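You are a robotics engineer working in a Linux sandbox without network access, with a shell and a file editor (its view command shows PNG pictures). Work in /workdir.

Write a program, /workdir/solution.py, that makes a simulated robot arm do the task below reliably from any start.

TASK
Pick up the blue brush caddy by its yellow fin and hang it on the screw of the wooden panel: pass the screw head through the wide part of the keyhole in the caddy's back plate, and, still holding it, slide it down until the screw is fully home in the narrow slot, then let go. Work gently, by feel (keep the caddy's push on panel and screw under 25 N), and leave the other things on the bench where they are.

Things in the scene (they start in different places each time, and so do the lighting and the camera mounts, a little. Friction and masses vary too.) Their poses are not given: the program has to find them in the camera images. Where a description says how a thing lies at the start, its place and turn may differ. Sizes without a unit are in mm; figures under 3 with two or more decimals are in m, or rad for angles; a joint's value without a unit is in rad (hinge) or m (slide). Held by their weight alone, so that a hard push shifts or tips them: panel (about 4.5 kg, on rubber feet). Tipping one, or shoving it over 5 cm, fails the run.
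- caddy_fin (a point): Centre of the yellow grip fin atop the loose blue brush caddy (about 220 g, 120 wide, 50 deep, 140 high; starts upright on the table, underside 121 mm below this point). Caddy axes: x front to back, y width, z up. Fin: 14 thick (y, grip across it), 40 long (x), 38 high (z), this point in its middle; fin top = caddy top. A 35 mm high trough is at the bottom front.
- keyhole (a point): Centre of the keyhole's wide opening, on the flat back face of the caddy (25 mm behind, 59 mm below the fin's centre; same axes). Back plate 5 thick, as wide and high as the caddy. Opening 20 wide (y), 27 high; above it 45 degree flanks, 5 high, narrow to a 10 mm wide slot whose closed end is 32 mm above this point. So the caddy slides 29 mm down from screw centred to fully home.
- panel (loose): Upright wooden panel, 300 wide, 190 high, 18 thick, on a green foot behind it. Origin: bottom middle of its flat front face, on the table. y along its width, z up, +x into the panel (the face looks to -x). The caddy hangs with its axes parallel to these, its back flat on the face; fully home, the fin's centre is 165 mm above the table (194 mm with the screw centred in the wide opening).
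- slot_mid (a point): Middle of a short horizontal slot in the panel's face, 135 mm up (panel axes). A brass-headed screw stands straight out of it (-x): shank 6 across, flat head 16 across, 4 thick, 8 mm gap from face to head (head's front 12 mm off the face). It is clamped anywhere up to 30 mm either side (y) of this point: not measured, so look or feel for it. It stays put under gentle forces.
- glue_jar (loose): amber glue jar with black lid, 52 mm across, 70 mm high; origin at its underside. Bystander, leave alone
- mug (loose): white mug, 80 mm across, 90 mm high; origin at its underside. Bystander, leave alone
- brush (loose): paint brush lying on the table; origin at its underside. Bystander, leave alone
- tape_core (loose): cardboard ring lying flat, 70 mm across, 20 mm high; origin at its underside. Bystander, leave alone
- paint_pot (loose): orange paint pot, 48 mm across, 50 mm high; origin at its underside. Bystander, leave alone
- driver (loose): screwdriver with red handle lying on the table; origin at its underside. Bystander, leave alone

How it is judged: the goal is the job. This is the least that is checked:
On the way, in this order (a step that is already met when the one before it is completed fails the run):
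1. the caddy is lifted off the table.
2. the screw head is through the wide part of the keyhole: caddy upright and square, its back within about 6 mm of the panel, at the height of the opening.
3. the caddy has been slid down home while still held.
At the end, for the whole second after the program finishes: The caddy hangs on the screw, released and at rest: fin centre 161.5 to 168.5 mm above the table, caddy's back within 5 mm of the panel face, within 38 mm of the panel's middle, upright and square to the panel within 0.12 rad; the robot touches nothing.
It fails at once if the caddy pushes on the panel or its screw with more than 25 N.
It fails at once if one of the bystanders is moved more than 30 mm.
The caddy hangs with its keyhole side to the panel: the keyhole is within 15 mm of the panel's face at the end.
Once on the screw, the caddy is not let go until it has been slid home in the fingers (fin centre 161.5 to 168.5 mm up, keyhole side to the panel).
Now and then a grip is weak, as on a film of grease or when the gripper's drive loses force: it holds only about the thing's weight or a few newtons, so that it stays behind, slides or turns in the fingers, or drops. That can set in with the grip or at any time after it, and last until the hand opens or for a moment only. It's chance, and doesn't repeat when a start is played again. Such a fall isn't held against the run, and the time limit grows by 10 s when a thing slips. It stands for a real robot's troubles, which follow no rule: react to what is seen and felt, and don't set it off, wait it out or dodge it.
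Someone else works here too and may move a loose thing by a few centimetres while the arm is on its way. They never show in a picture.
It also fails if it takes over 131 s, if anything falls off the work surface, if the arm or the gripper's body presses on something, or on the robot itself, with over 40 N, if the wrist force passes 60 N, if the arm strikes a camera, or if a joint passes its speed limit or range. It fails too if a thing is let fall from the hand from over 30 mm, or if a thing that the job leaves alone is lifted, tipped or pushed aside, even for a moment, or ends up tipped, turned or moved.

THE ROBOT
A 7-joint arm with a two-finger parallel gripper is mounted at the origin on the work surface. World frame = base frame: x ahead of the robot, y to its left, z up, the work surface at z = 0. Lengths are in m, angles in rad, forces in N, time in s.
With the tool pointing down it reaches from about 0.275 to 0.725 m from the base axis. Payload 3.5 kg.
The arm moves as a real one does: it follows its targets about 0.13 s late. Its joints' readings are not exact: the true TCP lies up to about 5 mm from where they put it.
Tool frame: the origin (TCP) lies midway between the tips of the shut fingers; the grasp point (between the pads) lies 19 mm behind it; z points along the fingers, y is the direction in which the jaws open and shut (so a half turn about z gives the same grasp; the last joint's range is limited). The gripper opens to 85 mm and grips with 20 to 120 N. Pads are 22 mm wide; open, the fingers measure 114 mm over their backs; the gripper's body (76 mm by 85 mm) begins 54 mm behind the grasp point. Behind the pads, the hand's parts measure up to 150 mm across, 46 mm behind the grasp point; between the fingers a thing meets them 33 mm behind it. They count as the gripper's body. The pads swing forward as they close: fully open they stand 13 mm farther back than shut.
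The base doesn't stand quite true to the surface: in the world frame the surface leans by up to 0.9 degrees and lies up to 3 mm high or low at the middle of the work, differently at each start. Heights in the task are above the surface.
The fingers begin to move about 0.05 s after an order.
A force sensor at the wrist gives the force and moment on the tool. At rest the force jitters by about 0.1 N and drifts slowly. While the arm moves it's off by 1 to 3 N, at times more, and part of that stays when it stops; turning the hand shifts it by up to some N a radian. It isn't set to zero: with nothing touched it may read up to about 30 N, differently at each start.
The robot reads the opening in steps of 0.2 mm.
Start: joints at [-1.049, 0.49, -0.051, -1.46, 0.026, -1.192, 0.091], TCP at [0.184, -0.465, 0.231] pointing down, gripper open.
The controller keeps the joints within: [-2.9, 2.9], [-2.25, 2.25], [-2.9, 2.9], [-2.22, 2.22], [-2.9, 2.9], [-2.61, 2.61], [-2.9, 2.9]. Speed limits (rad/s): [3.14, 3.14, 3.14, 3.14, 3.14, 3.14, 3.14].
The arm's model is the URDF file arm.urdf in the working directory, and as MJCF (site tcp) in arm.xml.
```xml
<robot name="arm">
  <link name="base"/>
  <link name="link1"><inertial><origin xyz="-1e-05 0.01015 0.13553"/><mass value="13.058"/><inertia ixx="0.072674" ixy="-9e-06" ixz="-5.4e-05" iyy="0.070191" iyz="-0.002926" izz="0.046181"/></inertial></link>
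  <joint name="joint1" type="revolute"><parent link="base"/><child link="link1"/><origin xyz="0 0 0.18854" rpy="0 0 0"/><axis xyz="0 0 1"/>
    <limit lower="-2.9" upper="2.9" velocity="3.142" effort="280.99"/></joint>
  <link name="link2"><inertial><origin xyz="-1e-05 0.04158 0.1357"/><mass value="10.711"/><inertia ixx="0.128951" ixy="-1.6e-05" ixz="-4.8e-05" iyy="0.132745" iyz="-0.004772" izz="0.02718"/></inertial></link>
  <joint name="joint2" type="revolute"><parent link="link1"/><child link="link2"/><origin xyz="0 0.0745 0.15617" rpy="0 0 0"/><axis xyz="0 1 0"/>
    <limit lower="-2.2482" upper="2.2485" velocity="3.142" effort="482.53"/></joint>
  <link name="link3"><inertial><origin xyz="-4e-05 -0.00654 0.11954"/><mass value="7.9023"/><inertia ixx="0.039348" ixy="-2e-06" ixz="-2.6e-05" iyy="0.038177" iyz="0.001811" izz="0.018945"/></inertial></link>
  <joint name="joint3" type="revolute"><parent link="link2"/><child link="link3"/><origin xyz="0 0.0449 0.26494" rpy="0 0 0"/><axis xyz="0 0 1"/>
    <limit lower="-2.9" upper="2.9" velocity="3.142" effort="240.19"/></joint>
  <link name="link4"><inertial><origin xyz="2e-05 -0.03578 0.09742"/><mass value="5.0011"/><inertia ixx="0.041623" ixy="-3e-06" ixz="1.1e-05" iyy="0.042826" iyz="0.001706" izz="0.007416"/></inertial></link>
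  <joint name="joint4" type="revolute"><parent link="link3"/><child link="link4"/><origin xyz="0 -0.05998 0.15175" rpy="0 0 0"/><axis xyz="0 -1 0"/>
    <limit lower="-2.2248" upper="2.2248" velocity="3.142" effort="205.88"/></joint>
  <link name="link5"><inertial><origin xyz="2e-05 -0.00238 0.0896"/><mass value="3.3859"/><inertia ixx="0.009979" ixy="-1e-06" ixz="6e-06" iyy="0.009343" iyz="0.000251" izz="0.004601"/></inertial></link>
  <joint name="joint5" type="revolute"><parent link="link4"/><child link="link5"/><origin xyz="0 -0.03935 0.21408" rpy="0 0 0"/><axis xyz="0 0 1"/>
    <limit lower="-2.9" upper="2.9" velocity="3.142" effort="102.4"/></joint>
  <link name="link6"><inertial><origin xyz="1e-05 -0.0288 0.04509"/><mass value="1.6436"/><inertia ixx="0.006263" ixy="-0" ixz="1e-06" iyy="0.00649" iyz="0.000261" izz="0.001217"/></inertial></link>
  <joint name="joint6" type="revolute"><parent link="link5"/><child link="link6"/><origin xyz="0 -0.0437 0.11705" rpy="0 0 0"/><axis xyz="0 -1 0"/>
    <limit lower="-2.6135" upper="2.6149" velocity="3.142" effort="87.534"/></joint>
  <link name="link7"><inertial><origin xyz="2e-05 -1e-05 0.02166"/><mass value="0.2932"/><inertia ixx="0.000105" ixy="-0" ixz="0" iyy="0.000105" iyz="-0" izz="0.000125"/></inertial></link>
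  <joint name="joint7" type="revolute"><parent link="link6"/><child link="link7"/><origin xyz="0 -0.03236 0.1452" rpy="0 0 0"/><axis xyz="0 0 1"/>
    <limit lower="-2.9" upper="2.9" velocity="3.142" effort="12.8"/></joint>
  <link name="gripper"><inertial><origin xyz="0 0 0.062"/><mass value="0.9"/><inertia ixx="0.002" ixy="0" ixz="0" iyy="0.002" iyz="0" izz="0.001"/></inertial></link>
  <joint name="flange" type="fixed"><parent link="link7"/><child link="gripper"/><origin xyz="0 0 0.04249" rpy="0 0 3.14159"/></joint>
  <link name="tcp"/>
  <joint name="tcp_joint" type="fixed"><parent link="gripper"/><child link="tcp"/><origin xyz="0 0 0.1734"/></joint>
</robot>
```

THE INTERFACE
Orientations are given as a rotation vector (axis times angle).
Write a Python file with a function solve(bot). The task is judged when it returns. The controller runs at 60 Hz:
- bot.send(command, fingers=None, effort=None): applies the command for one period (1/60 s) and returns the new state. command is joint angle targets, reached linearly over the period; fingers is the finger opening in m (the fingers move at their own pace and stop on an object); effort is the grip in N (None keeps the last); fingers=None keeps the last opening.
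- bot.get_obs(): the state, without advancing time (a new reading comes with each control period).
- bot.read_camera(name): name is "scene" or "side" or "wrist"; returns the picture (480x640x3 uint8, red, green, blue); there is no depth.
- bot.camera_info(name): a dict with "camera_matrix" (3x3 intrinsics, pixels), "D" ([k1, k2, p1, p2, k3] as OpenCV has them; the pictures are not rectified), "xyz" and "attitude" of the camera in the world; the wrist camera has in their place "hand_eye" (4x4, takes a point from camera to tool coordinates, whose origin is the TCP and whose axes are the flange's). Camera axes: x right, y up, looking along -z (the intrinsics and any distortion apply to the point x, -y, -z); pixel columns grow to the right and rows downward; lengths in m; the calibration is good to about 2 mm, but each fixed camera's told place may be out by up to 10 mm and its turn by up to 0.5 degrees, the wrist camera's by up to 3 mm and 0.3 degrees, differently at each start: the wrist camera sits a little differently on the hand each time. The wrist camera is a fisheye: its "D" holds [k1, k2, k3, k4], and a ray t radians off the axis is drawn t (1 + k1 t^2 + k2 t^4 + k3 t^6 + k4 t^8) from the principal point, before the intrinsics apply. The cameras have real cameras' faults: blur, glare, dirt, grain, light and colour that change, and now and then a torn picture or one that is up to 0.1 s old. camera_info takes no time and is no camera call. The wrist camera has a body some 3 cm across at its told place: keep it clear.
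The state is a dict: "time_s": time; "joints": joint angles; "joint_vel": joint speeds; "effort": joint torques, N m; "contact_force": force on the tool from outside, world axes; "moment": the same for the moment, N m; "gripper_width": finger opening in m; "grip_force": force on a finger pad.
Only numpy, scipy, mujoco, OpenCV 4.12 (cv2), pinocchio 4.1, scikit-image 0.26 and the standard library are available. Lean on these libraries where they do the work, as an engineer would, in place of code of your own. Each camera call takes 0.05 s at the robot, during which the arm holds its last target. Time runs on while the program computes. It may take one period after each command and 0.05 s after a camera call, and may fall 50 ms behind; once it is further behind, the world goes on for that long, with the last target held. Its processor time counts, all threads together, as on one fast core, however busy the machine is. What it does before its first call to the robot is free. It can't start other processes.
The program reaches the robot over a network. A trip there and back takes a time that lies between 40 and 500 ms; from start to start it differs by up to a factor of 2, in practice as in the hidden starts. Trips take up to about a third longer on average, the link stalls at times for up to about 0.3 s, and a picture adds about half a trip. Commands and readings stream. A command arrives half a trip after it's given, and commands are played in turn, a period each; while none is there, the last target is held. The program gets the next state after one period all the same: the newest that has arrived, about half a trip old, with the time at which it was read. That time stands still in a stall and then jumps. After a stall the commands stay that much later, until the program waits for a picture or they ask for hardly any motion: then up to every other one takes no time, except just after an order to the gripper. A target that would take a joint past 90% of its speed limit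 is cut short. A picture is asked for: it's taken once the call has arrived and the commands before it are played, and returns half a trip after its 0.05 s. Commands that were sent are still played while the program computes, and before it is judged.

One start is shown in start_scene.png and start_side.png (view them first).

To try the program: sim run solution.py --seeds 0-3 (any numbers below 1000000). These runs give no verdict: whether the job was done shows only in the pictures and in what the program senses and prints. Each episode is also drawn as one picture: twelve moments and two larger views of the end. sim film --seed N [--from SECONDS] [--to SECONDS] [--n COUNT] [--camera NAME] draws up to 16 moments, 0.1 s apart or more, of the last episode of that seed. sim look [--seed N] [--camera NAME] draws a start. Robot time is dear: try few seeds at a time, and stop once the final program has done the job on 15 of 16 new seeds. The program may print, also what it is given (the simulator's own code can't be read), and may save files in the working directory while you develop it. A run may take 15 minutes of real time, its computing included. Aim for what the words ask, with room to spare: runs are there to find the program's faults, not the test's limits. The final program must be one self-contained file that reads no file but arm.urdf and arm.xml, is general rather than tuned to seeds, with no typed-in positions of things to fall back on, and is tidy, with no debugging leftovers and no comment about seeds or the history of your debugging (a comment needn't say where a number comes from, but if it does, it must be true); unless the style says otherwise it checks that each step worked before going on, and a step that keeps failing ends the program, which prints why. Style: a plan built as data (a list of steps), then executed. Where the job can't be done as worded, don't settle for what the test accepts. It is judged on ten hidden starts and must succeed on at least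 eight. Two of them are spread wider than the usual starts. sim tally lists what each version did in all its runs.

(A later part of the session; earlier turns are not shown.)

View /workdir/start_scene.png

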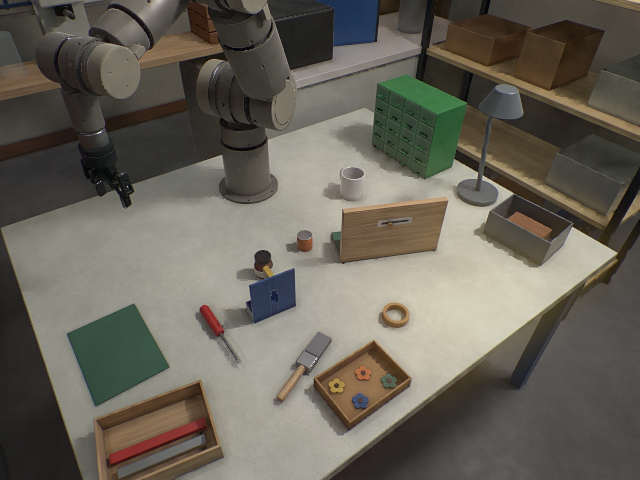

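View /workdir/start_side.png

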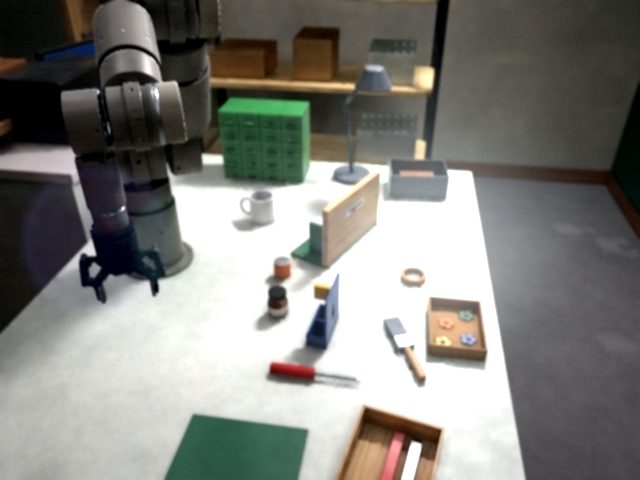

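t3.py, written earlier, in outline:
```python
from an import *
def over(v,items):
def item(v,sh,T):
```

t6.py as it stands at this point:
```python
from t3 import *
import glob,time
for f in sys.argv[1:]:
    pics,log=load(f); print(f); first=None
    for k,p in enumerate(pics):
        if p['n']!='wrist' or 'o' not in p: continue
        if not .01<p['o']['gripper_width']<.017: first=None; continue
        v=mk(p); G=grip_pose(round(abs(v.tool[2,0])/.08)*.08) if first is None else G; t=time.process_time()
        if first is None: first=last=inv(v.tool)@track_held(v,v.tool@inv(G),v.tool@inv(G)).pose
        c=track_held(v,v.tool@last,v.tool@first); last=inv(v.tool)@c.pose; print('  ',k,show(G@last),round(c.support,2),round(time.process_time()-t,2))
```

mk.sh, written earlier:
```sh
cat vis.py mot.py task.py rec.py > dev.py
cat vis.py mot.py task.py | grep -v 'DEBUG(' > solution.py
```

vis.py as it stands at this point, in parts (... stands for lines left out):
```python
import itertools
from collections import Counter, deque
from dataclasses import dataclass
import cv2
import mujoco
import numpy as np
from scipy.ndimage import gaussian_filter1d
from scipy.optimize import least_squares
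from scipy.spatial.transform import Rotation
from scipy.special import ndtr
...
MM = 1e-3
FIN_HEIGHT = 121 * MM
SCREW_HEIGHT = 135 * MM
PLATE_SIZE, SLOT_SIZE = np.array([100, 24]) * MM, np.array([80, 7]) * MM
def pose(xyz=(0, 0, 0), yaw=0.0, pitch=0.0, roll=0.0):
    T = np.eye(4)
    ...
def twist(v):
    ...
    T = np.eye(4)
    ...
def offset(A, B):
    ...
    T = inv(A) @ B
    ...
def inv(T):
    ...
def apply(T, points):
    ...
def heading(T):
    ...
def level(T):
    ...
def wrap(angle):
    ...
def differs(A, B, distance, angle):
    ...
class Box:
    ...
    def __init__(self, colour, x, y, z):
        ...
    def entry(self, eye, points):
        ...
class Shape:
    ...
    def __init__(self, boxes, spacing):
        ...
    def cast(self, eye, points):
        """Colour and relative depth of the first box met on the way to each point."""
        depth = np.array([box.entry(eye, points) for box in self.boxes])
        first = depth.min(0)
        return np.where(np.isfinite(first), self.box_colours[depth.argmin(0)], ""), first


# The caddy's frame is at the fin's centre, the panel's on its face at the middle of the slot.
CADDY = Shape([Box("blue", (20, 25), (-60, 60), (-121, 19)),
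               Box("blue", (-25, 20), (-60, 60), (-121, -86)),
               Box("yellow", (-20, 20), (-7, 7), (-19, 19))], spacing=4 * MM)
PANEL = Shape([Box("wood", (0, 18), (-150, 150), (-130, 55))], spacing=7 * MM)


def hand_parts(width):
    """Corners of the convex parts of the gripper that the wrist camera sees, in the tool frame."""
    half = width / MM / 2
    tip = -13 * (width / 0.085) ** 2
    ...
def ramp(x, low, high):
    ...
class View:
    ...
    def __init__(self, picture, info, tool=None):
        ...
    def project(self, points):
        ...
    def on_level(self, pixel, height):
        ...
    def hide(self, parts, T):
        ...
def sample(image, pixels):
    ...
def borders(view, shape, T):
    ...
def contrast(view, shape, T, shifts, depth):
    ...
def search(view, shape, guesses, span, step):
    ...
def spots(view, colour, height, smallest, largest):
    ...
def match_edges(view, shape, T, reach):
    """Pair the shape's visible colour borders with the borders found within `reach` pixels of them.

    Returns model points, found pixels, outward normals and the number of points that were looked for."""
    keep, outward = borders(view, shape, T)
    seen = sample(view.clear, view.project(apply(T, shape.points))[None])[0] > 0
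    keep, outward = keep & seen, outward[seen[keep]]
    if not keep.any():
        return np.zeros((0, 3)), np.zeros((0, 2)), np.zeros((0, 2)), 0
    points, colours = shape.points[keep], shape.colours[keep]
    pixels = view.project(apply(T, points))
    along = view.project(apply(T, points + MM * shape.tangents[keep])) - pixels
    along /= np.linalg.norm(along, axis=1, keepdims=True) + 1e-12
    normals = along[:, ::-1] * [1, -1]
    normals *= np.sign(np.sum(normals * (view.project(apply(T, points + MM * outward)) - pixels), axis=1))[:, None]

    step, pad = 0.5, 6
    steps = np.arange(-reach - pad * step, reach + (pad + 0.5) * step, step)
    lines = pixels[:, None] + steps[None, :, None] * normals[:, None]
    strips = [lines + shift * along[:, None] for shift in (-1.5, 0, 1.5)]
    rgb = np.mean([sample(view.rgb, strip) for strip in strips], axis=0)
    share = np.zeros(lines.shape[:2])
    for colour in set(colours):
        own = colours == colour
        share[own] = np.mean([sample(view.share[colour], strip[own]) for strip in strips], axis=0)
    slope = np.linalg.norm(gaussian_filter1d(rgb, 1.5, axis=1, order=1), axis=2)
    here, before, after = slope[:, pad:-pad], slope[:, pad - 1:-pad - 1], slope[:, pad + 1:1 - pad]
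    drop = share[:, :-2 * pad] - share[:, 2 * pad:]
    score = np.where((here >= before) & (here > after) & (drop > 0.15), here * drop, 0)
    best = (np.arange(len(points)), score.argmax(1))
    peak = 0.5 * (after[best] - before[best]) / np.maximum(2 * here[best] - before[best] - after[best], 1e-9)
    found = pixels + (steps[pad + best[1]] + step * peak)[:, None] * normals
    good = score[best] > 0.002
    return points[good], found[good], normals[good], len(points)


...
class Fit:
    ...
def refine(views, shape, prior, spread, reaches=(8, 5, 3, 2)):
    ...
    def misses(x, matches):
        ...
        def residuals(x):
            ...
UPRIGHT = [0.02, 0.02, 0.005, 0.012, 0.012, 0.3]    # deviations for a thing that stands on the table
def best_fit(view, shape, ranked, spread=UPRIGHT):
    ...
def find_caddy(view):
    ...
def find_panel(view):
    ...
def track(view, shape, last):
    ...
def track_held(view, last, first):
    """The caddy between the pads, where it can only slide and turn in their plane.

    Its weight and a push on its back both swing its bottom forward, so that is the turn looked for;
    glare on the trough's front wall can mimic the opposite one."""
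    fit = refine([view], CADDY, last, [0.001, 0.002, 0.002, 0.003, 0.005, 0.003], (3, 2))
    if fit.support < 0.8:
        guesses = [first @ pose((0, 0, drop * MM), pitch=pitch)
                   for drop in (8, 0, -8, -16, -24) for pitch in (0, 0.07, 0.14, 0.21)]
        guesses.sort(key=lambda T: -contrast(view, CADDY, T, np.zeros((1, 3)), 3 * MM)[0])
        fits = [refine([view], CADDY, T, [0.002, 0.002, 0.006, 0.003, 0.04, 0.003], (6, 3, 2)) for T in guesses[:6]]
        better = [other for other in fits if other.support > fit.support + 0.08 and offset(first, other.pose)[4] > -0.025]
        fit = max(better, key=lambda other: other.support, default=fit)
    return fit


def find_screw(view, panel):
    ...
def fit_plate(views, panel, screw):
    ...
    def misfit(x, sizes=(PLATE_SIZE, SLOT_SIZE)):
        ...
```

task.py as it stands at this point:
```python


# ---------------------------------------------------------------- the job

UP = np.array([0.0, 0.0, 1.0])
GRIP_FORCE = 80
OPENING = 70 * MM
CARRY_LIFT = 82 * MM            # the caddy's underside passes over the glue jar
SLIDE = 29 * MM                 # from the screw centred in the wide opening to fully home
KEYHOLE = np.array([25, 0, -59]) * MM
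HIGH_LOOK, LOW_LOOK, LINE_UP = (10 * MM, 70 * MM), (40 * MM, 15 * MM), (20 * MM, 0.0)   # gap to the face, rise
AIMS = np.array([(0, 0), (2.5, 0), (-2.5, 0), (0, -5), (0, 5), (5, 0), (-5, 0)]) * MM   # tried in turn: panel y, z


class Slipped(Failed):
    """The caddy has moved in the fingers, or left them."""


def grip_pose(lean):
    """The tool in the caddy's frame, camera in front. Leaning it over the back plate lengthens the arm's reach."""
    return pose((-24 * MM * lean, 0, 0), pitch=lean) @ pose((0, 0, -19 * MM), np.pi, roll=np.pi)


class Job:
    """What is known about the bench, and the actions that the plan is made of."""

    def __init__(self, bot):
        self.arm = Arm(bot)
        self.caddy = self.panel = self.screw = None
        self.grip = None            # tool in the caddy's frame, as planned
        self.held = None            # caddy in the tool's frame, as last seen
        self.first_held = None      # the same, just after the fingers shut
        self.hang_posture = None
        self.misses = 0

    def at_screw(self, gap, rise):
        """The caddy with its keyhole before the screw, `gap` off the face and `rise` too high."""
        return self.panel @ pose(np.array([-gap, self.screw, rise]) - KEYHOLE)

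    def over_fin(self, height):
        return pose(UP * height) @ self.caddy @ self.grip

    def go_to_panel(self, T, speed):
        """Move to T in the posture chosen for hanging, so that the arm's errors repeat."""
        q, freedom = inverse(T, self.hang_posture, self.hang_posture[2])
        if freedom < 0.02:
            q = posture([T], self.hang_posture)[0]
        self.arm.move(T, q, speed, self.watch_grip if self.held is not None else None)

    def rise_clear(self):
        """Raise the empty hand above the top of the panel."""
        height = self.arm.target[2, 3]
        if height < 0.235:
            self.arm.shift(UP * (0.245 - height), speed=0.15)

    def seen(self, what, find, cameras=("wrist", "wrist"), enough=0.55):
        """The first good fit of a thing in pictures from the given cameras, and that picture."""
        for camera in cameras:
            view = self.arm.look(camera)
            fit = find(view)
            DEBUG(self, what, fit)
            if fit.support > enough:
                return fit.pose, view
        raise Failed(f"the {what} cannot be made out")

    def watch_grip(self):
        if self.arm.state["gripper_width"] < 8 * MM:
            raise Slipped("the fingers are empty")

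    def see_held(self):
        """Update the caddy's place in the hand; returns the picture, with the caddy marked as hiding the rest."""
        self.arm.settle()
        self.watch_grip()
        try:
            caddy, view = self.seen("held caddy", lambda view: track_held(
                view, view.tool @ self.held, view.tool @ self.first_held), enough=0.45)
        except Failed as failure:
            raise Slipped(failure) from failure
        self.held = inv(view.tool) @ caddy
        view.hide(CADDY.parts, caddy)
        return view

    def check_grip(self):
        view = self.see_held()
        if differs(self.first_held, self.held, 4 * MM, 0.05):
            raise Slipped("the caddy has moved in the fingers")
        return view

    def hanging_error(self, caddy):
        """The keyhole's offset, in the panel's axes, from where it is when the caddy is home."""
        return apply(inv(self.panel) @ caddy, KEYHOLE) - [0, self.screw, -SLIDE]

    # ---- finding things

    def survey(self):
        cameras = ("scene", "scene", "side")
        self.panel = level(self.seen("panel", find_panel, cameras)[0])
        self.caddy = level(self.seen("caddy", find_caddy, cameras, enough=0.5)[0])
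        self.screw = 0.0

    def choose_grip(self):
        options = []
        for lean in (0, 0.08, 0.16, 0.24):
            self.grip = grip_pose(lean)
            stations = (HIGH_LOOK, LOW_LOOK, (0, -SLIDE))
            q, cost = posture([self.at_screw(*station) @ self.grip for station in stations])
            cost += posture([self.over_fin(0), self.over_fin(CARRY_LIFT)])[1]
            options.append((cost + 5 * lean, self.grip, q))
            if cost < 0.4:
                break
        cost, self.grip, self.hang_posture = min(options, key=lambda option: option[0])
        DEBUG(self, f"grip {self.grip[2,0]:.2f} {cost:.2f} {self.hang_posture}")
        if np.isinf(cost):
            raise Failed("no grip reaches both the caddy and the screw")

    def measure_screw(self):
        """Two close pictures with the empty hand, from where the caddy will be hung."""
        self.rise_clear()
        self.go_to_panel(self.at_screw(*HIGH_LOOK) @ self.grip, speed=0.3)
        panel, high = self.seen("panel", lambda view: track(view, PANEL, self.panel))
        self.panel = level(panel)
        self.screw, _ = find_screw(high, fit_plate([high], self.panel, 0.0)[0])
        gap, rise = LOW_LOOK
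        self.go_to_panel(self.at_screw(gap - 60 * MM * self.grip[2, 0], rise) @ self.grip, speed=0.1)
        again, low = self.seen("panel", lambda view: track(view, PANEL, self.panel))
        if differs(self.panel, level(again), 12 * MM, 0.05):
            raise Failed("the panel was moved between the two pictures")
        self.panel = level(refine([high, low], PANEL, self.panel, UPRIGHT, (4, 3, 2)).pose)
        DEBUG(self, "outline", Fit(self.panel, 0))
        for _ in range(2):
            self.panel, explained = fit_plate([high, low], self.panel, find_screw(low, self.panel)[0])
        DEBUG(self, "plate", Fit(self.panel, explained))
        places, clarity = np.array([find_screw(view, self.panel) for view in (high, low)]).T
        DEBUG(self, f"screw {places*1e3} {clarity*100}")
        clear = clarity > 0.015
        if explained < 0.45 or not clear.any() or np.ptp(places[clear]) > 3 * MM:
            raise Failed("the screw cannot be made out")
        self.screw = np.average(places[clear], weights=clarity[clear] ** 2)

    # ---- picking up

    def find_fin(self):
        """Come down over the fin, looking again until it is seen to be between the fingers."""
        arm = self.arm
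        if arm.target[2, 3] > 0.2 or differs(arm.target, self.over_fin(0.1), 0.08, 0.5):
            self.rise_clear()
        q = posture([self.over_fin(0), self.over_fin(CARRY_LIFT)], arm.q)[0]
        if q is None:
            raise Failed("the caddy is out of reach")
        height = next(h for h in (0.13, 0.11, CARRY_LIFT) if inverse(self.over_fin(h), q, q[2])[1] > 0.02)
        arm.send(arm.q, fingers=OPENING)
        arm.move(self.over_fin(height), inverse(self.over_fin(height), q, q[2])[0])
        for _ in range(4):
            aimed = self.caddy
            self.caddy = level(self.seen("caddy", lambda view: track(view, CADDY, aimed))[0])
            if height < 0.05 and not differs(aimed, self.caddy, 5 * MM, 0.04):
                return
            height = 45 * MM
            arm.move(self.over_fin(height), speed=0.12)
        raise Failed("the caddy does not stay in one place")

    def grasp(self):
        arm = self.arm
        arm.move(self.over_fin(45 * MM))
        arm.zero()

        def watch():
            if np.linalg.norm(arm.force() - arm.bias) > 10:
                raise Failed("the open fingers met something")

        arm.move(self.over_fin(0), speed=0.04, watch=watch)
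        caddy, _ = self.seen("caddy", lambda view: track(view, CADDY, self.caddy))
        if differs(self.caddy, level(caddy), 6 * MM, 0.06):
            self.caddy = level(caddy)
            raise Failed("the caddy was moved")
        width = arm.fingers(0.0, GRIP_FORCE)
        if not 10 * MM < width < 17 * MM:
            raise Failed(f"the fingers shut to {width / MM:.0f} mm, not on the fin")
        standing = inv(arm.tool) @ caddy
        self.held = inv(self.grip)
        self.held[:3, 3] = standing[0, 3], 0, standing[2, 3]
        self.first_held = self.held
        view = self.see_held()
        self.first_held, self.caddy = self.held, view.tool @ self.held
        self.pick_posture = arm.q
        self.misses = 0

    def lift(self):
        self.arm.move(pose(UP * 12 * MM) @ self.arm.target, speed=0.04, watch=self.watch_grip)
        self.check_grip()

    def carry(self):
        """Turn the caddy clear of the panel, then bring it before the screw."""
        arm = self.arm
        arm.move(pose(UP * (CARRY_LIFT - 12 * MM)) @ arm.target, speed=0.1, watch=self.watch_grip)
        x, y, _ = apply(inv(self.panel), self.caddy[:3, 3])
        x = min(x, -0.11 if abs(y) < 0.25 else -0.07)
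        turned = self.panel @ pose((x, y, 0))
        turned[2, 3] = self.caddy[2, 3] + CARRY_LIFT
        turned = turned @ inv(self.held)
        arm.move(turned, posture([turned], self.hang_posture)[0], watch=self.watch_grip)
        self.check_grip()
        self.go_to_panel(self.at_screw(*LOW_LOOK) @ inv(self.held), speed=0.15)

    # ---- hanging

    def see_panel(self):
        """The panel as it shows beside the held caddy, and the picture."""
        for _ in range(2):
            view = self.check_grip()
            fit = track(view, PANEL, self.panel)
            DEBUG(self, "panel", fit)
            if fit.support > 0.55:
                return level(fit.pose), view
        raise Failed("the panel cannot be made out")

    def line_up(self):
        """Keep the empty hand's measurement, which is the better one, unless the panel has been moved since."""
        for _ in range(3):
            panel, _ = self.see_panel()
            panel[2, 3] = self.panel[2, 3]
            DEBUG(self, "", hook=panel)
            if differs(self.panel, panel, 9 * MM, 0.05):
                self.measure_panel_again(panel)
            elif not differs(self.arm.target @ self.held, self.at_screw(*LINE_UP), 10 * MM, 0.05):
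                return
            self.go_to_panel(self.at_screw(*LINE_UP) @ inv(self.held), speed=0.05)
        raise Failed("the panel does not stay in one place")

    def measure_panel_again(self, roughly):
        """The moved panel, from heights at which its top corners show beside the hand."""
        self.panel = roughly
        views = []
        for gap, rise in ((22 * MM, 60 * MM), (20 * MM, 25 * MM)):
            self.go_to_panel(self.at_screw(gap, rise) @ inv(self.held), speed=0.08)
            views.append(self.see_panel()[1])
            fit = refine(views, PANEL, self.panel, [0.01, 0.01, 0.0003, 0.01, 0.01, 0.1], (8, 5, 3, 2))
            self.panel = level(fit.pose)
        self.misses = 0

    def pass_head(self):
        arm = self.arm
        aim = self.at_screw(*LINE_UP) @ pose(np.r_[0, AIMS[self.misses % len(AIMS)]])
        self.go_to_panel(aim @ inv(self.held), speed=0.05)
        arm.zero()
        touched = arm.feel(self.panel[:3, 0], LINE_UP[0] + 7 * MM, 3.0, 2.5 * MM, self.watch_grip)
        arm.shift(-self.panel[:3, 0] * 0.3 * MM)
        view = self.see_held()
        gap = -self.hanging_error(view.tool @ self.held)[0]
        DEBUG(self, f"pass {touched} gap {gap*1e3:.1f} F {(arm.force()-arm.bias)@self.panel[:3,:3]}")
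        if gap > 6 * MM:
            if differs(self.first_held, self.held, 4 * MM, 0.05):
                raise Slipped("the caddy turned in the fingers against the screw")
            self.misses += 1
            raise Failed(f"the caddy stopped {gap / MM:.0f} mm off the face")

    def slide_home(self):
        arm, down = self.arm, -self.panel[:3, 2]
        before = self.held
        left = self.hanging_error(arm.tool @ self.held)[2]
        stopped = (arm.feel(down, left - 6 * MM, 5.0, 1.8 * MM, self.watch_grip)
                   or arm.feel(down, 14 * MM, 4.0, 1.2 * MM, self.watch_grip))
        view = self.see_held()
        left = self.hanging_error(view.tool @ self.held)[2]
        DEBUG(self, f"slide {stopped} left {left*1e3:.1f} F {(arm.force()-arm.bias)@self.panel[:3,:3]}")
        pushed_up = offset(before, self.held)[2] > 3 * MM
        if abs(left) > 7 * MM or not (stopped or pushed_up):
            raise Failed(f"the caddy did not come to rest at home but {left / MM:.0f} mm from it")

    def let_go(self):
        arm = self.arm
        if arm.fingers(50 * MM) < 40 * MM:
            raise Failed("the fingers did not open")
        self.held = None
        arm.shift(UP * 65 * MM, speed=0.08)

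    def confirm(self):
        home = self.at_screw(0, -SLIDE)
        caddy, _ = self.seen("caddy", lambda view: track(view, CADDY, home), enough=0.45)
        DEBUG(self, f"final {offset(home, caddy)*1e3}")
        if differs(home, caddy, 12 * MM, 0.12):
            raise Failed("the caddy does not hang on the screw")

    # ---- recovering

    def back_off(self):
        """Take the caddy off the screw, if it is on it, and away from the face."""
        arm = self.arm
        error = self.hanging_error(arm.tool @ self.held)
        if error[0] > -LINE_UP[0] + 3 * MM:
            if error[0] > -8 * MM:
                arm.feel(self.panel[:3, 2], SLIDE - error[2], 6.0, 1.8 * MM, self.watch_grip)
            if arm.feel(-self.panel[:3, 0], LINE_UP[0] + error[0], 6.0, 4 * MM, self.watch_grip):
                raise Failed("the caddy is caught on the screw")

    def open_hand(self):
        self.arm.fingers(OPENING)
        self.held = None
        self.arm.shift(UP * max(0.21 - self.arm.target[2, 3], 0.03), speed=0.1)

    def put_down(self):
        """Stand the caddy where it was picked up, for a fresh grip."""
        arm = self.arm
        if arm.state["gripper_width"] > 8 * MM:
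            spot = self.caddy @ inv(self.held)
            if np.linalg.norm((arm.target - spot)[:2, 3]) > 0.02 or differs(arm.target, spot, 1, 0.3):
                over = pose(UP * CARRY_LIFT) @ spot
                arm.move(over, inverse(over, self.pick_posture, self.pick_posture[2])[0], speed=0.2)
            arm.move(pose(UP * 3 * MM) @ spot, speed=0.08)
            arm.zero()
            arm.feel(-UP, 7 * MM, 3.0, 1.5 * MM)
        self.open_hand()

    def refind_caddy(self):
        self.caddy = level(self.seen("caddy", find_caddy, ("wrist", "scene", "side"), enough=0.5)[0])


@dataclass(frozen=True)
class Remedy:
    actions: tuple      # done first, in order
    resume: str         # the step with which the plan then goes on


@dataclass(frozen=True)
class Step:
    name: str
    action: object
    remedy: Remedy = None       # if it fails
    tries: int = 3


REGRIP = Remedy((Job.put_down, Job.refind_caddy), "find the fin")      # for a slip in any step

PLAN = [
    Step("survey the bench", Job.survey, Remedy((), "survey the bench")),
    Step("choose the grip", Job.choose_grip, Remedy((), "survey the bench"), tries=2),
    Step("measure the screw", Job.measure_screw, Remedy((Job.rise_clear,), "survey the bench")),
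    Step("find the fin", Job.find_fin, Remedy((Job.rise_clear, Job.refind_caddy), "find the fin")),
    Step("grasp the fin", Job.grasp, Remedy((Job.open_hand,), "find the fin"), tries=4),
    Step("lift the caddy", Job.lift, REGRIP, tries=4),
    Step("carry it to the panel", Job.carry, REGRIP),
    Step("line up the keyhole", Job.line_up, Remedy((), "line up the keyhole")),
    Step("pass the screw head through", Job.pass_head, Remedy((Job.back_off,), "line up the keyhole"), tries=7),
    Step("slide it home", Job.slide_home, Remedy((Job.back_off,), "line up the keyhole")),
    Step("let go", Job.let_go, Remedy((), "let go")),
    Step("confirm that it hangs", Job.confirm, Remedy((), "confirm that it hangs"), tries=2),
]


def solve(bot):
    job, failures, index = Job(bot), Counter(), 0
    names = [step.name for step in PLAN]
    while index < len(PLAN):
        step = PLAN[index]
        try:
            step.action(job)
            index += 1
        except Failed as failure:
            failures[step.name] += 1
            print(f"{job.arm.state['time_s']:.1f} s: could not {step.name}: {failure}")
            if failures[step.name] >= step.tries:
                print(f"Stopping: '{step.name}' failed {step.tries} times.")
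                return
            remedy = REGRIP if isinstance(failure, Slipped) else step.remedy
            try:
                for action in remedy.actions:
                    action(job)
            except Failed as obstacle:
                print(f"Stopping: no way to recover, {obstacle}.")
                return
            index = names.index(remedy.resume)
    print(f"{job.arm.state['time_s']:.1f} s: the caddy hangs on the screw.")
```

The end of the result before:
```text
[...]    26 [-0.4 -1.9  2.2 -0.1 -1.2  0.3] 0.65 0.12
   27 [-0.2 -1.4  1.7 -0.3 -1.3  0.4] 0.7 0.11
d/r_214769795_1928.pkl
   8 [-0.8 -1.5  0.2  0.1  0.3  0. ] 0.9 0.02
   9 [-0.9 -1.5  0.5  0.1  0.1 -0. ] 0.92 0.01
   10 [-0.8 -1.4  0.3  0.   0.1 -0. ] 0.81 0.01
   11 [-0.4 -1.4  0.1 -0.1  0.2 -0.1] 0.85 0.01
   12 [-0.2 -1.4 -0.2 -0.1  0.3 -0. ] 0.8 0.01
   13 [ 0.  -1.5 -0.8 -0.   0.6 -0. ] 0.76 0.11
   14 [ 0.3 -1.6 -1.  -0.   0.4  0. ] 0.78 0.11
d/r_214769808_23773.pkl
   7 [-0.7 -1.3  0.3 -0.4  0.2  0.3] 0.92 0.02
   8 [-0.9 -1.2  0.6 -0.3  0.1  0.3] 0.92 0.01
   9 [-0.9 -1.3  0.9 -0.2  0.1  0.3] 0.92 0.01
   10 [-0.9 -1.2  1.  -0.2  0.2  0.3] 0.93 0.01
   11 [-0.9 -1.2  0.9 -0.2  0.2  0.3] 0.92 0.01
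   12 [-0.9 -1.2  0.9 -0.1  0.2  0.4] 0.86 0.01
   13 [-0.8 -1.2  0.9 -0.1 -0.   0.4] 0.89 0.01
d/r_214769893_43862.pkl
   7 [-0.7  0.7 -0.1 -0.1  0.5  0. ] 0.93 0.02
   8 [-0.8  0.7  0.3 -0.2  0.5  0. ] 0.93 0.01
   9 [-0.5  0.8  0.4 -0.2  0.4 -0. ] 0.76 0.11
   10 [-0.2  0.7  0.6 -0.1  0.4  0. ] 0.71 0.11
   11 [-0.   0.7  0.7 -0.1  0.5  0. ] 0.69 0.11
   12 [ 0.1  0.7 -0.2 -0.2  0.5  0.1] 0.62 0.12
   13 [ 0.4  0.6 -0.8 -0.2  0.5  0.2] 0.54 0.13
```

```bash
cd /workdir; cat > t7.py <<'E'
from t3 import *
I=[]
for f,ks,lean in (('d/r_214769752_12390.pkl',(7,9,16,24,25,27),.24),('d/r_214769893_43862.pkl',(7,11,13),0)):
    pics,log=load(f)
    for k in ks:
        v=mk(pics[k]); T=v.tool@inv(grip_pose(lean))@pose((-.8*MM,-2*MM if lean else .7*MM,-1*MM),pitch=.007); c=track_held(v,T,T)
        im=cv2.resize(np.clip(np.sqrt(v.rgb[220:380,200:413,::-1].clip(0))*230,0,255).astype('u1'),None,fx=3,fy=3,interpolation=cv2.INTER_CUBIC)
        pts,fd=item(v,CADDY,c.pose)
        for p in pts: cv2.circle(im,tuple(((p-[200,220]+.5)*3).astype(int)),1,(0,255,255),-1)
        for p in fd: cv2.circle(im,tuple(((p-[200,220]+.5)*3).astype(int)),1,(0,0,255),-1)
        I.append(im)
cv2.imwrite('m.png',np.vstack([np.hstack(I[i:i+3]) for i in (0,3,6)]))
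E
python t7.py
```

View /workdir/m.png

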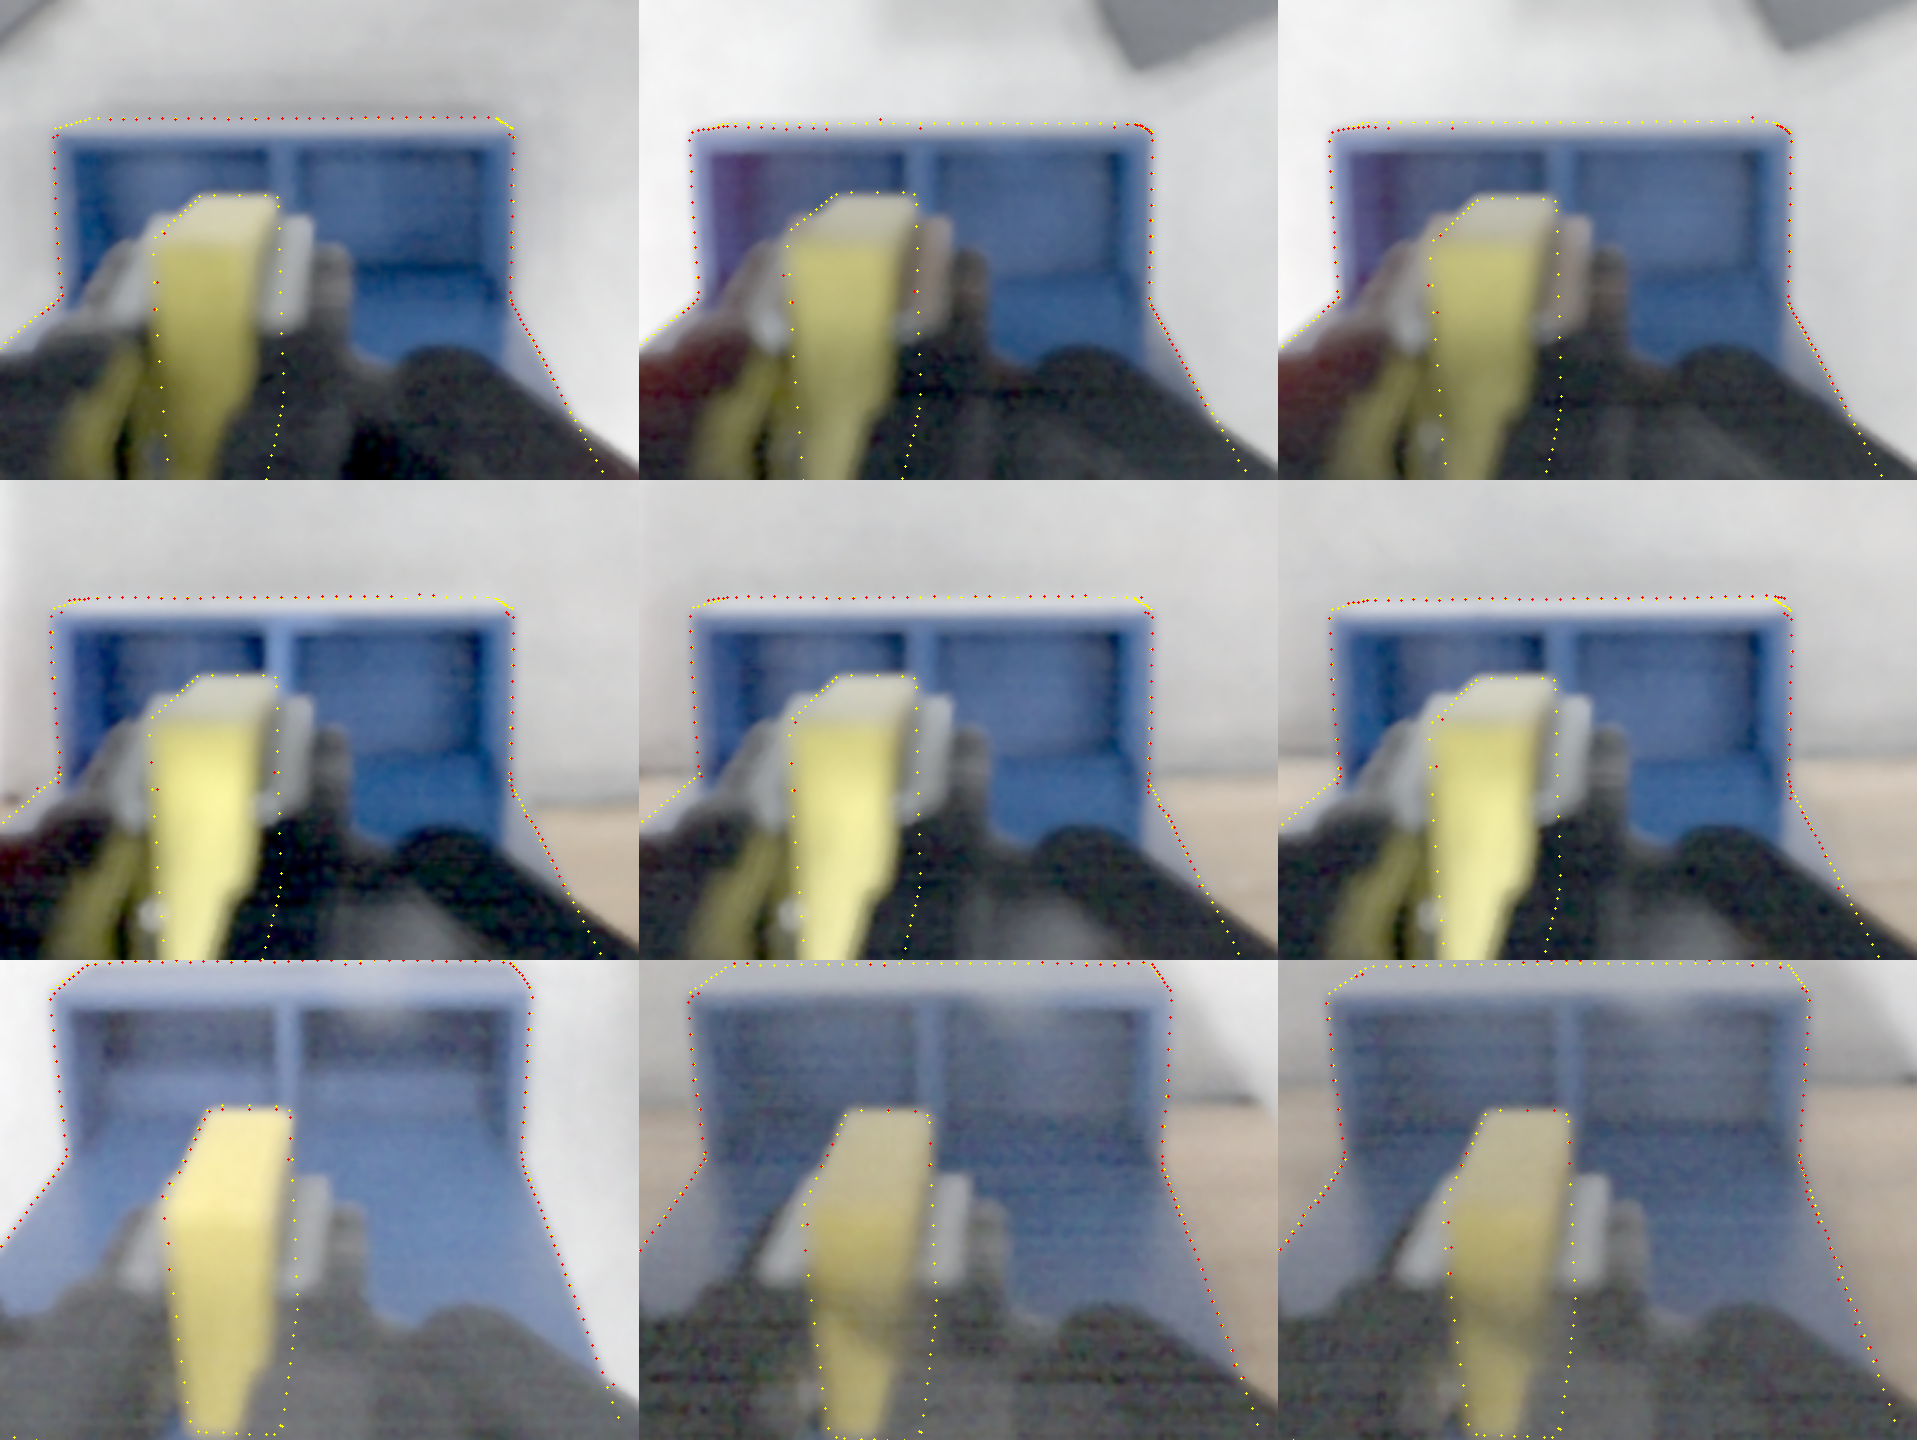

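```bash
cd /workdir; python - <<'E'
def rep(s,a,b,n=1):
    assert s.count(a)>=1,a
    return s.replace(a,b)
s=open('vis.py').read()
s=rep(s,'''PANEL = Shape''','''# Seen from the hand that holds it, the trough's front wall often mirrors the table; its rim is then the outline.
CADDY_IN_GLARE = Shape([CADDY.boxes[0], Box("blue", (-25, 20), (-60, 60), (-86.5, -86)), CADDY.boxes[2]], spacing=4 * MM)
PANEL = Shape''')
s=rep(s,'''    share = np.zeros(lines.shape[:2])
    for colour in set(colours):
        own = colours == colour
        share[own] = np.mean([sample(view.share[colour], strip[own]) for strip in strips], axis=0)
''','''    beyond = shape.cast(apply(inv(T), view.eye), points + 0.3 * MM * outward)[0]
    share = np.zeros(lines.shape[:2])
    for colour in set(shape.colours):
        sign = (colours == colour).astype(float) - (beyond == colour)
        share += sign[:, None] * np.mean([sample(view.share[colour], strip) for strip in strips], axis=0)
''')
s=rep(s,'''    fit = refine([view], CADDY, last, [0.001, 0.002, 0.002, 0.003, 0.005, 0.003], (3, 2))
''','''    shapes = (CADDY, CADDY_IN_GLARE)
    fit = max((refine([view], shape, last, [0.001, 0.002, 0.002, 0.003, 0.005, 0.003], (3, 2)) for shape in shapes),
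              key=lambda fit: fit.support)
''')
s=rep(s,'''        fits = [refine([view], CADDY, T, [0.002, 0.002, 0.006, 0.003, 0.04, 0.003], (6, 3, 2)) for T in guesses[:6]]
''','''        fits = [refine([view], shape, T, [0.002, 0.002, 0.006, 0.003, 0.04, 0.003], (6, 3, 2))
                for T in guesses[:5] for shape in shapes]
''')
open('vis.py','w').write(s)
s=open('task.py').read()
s=rep(s,'''        self.held = inv(view.tool) @ caddy
''','''        self.held = inv(view.tool) @ caddy
        self.sideways.append(self.held[1, 3])
        self.held[1, 3] = np.median(self.sideways)
''')
s=rep(s,'''        self.hang_posture = None
''','''        self.sideways = []          # its place across the pads, which cannot change, in every picture so far
        self.pick_posture = self.hang_posture = None
''')
open('task.py','w').write(s)
E
sh mk.sh; OMP_NUM_THREADS=1 python t6.py d/r_*.pkl
```

```text
d/r_214539446_19045.pkl
   5 [-0.3  0.  -0.3 -0.1  0.6 -0. ] 0.83 0.04
   6 [-0.4  0.1 -0.1 -0.1  0.4 -0. ] 0.85 0.02
   7 [-0.4  0.3  0.7 -0.2  0.5 -0.1] 0.69 0.19
   8 [-0.2  0.3  0.3 -0.3  0.5 -0.1] 0.8 0.18
   10 [-0.7  0.6  0.4 -0.4  0.7 -0.1] 0.74 0.18
   11 [-0.4  0.7  0.6 -0.4  0.5  0. ] 0.84 0.02
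d/r_214539460_3329.pkl
   5 [ 0.3 -0.  -2.9 -0.1  0.7 -0. ] 0.93 0.04
   6 [ 0.4  0.1 -2.8 -0.1  0.5 -0. ] 0.94 0.02
   7 [ 0.8  0.1 -2.5 -0.1  0.7 -0.1] 0.92 0.02
   8 [ 0.9  0.1 -2.5 -0.1  0.7 -0.1] 0.93 0.02
   10 [ 1.3 -0.1 -3.7 -0.   1.1 -0.3] 0.86 0.02
   11 [ 1.4  0.1 -3.1 -0.   1.  -0.2] 0.93 0.02
d/r_214769752_12390.pkl
   7 [-1.  -2.  -0.6 -0.2 -0.6  0.4] 0.93 0.04
   8 [-1.1 -2.1 -0.7 -0.2 -0.5  0.4] 0.92 0.02
   9 [-0.9 -2.1 -0.3 -0.2 -0.4  0.3] 0.77 0.21
   14 [-1.  -2.  -0.6 -0.1 -0.6  0.3] 0.91 0.04
   15 [-1.1 -2.1 -0.7 -0.2 -0.5  0.4] 0.93 0.02
   16 [-1.  -2.1 -0.5 -0.2 -0.3  0.3] 0.84 0.02
   21 [-1.1 -2.1 -0.4 -0.1 -0.6  0.4] 0.93 0.04
   22 [-1.1 -2.2 -0.5 -0.2 -0.5  0.4] 0.93 0.02
   23 [-1.2 -2.2  0.3 -0.1 -0.5  0.5] 0.75 0.23
   24 [-1.  -2.2  0.3 -0.1 -0.4  0.4] 0.88 0.02
   25 [-0.9 -2.2  0.1 -0.1 -0.4  0.4] 0.88 0.02
   26 [-0.9 -2.3  0.  -0.1 -0.4  0.3] 0.86 0.02
   27 [-0.8 -2.3 -0.  -0.  -0.4  0.4] 0.85 0.02
d/r_214769795_1928.pkl
   8 [-0.8 -1.5  0.2  0.1  0.3  0. ] 0.9 0.04
   9 [-0.8 -1.5  0.4  0.1  0.1 -0. ] 0.92 0.02
   10 [-0.9 -1.4  0.8  0.   0.1  0. ] 0.86 0.02
   11 [-0.5 -1.4  0.5 -0.1  0.1 -0. ] 0.88 0.02
   12 [-0.3 -1.5 -0.2 -0.1  0.4 -0.1] 0.87 0.02
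   13 [ 0.1 -1.5 -0.8 -0.1  0.3 -0. ] 0.79 0.18
   14 [ 0.3 -1.5 -1.2 -0.1  0.4  0. ] 0.85 0.02
d/r_214769808_23773.pkl
   7 [-0.6 -1.3  0.1 -0.4  0.2  0.3] 0.96 0.04
   8 [-0.8 -1.2  0.4 -0.3  0.1  0.3] 0.95 0.02
   9 [-0.8 -1.3  0.6 -0.2  0.1  0.2] 0.93 0.02
   10 [-0.8 -1.3  0.8 -0.2  0.2  0.3] 0.95 0.02
   11 [-0.8 -1.2  0.8 -0.1  0.2  0.3] 0.95 0.02
   12 [-0.8 -1.2  0.7 -0.1  0.2  0.4] 0.89 0.02
   13 [-0.7 -1.2  0.6 -0.1 -0.   0.4] 0.89 0.02
d/r_214769893_43862.pkl
   7 [-0.6  0.7 -0.3 -0.1  0.5  0. ] 0.92 0.04
   8 [-0.7  0.7  0.1 -0.2  0.5  0. ] 0.93 0.02
   9 [-0.5  0.8  1.  -0.2  0.4 -0.1] 0.86 0.02
   10 [-0.2  0.7  0.7 -0.1  0.4 -0. ] 0.88 0.02
   11 [ 0.1  0.7  0.4 -0.1  0.5  0. ] 0.89 0.02
   12 [ 0.1  0.7 -0.  -0.2  0.5  0.1] 0.88 0.02
   13 [ 0.4  0.6 -0.5 -0.2  0.5  0.2] 0.86 0.02
```

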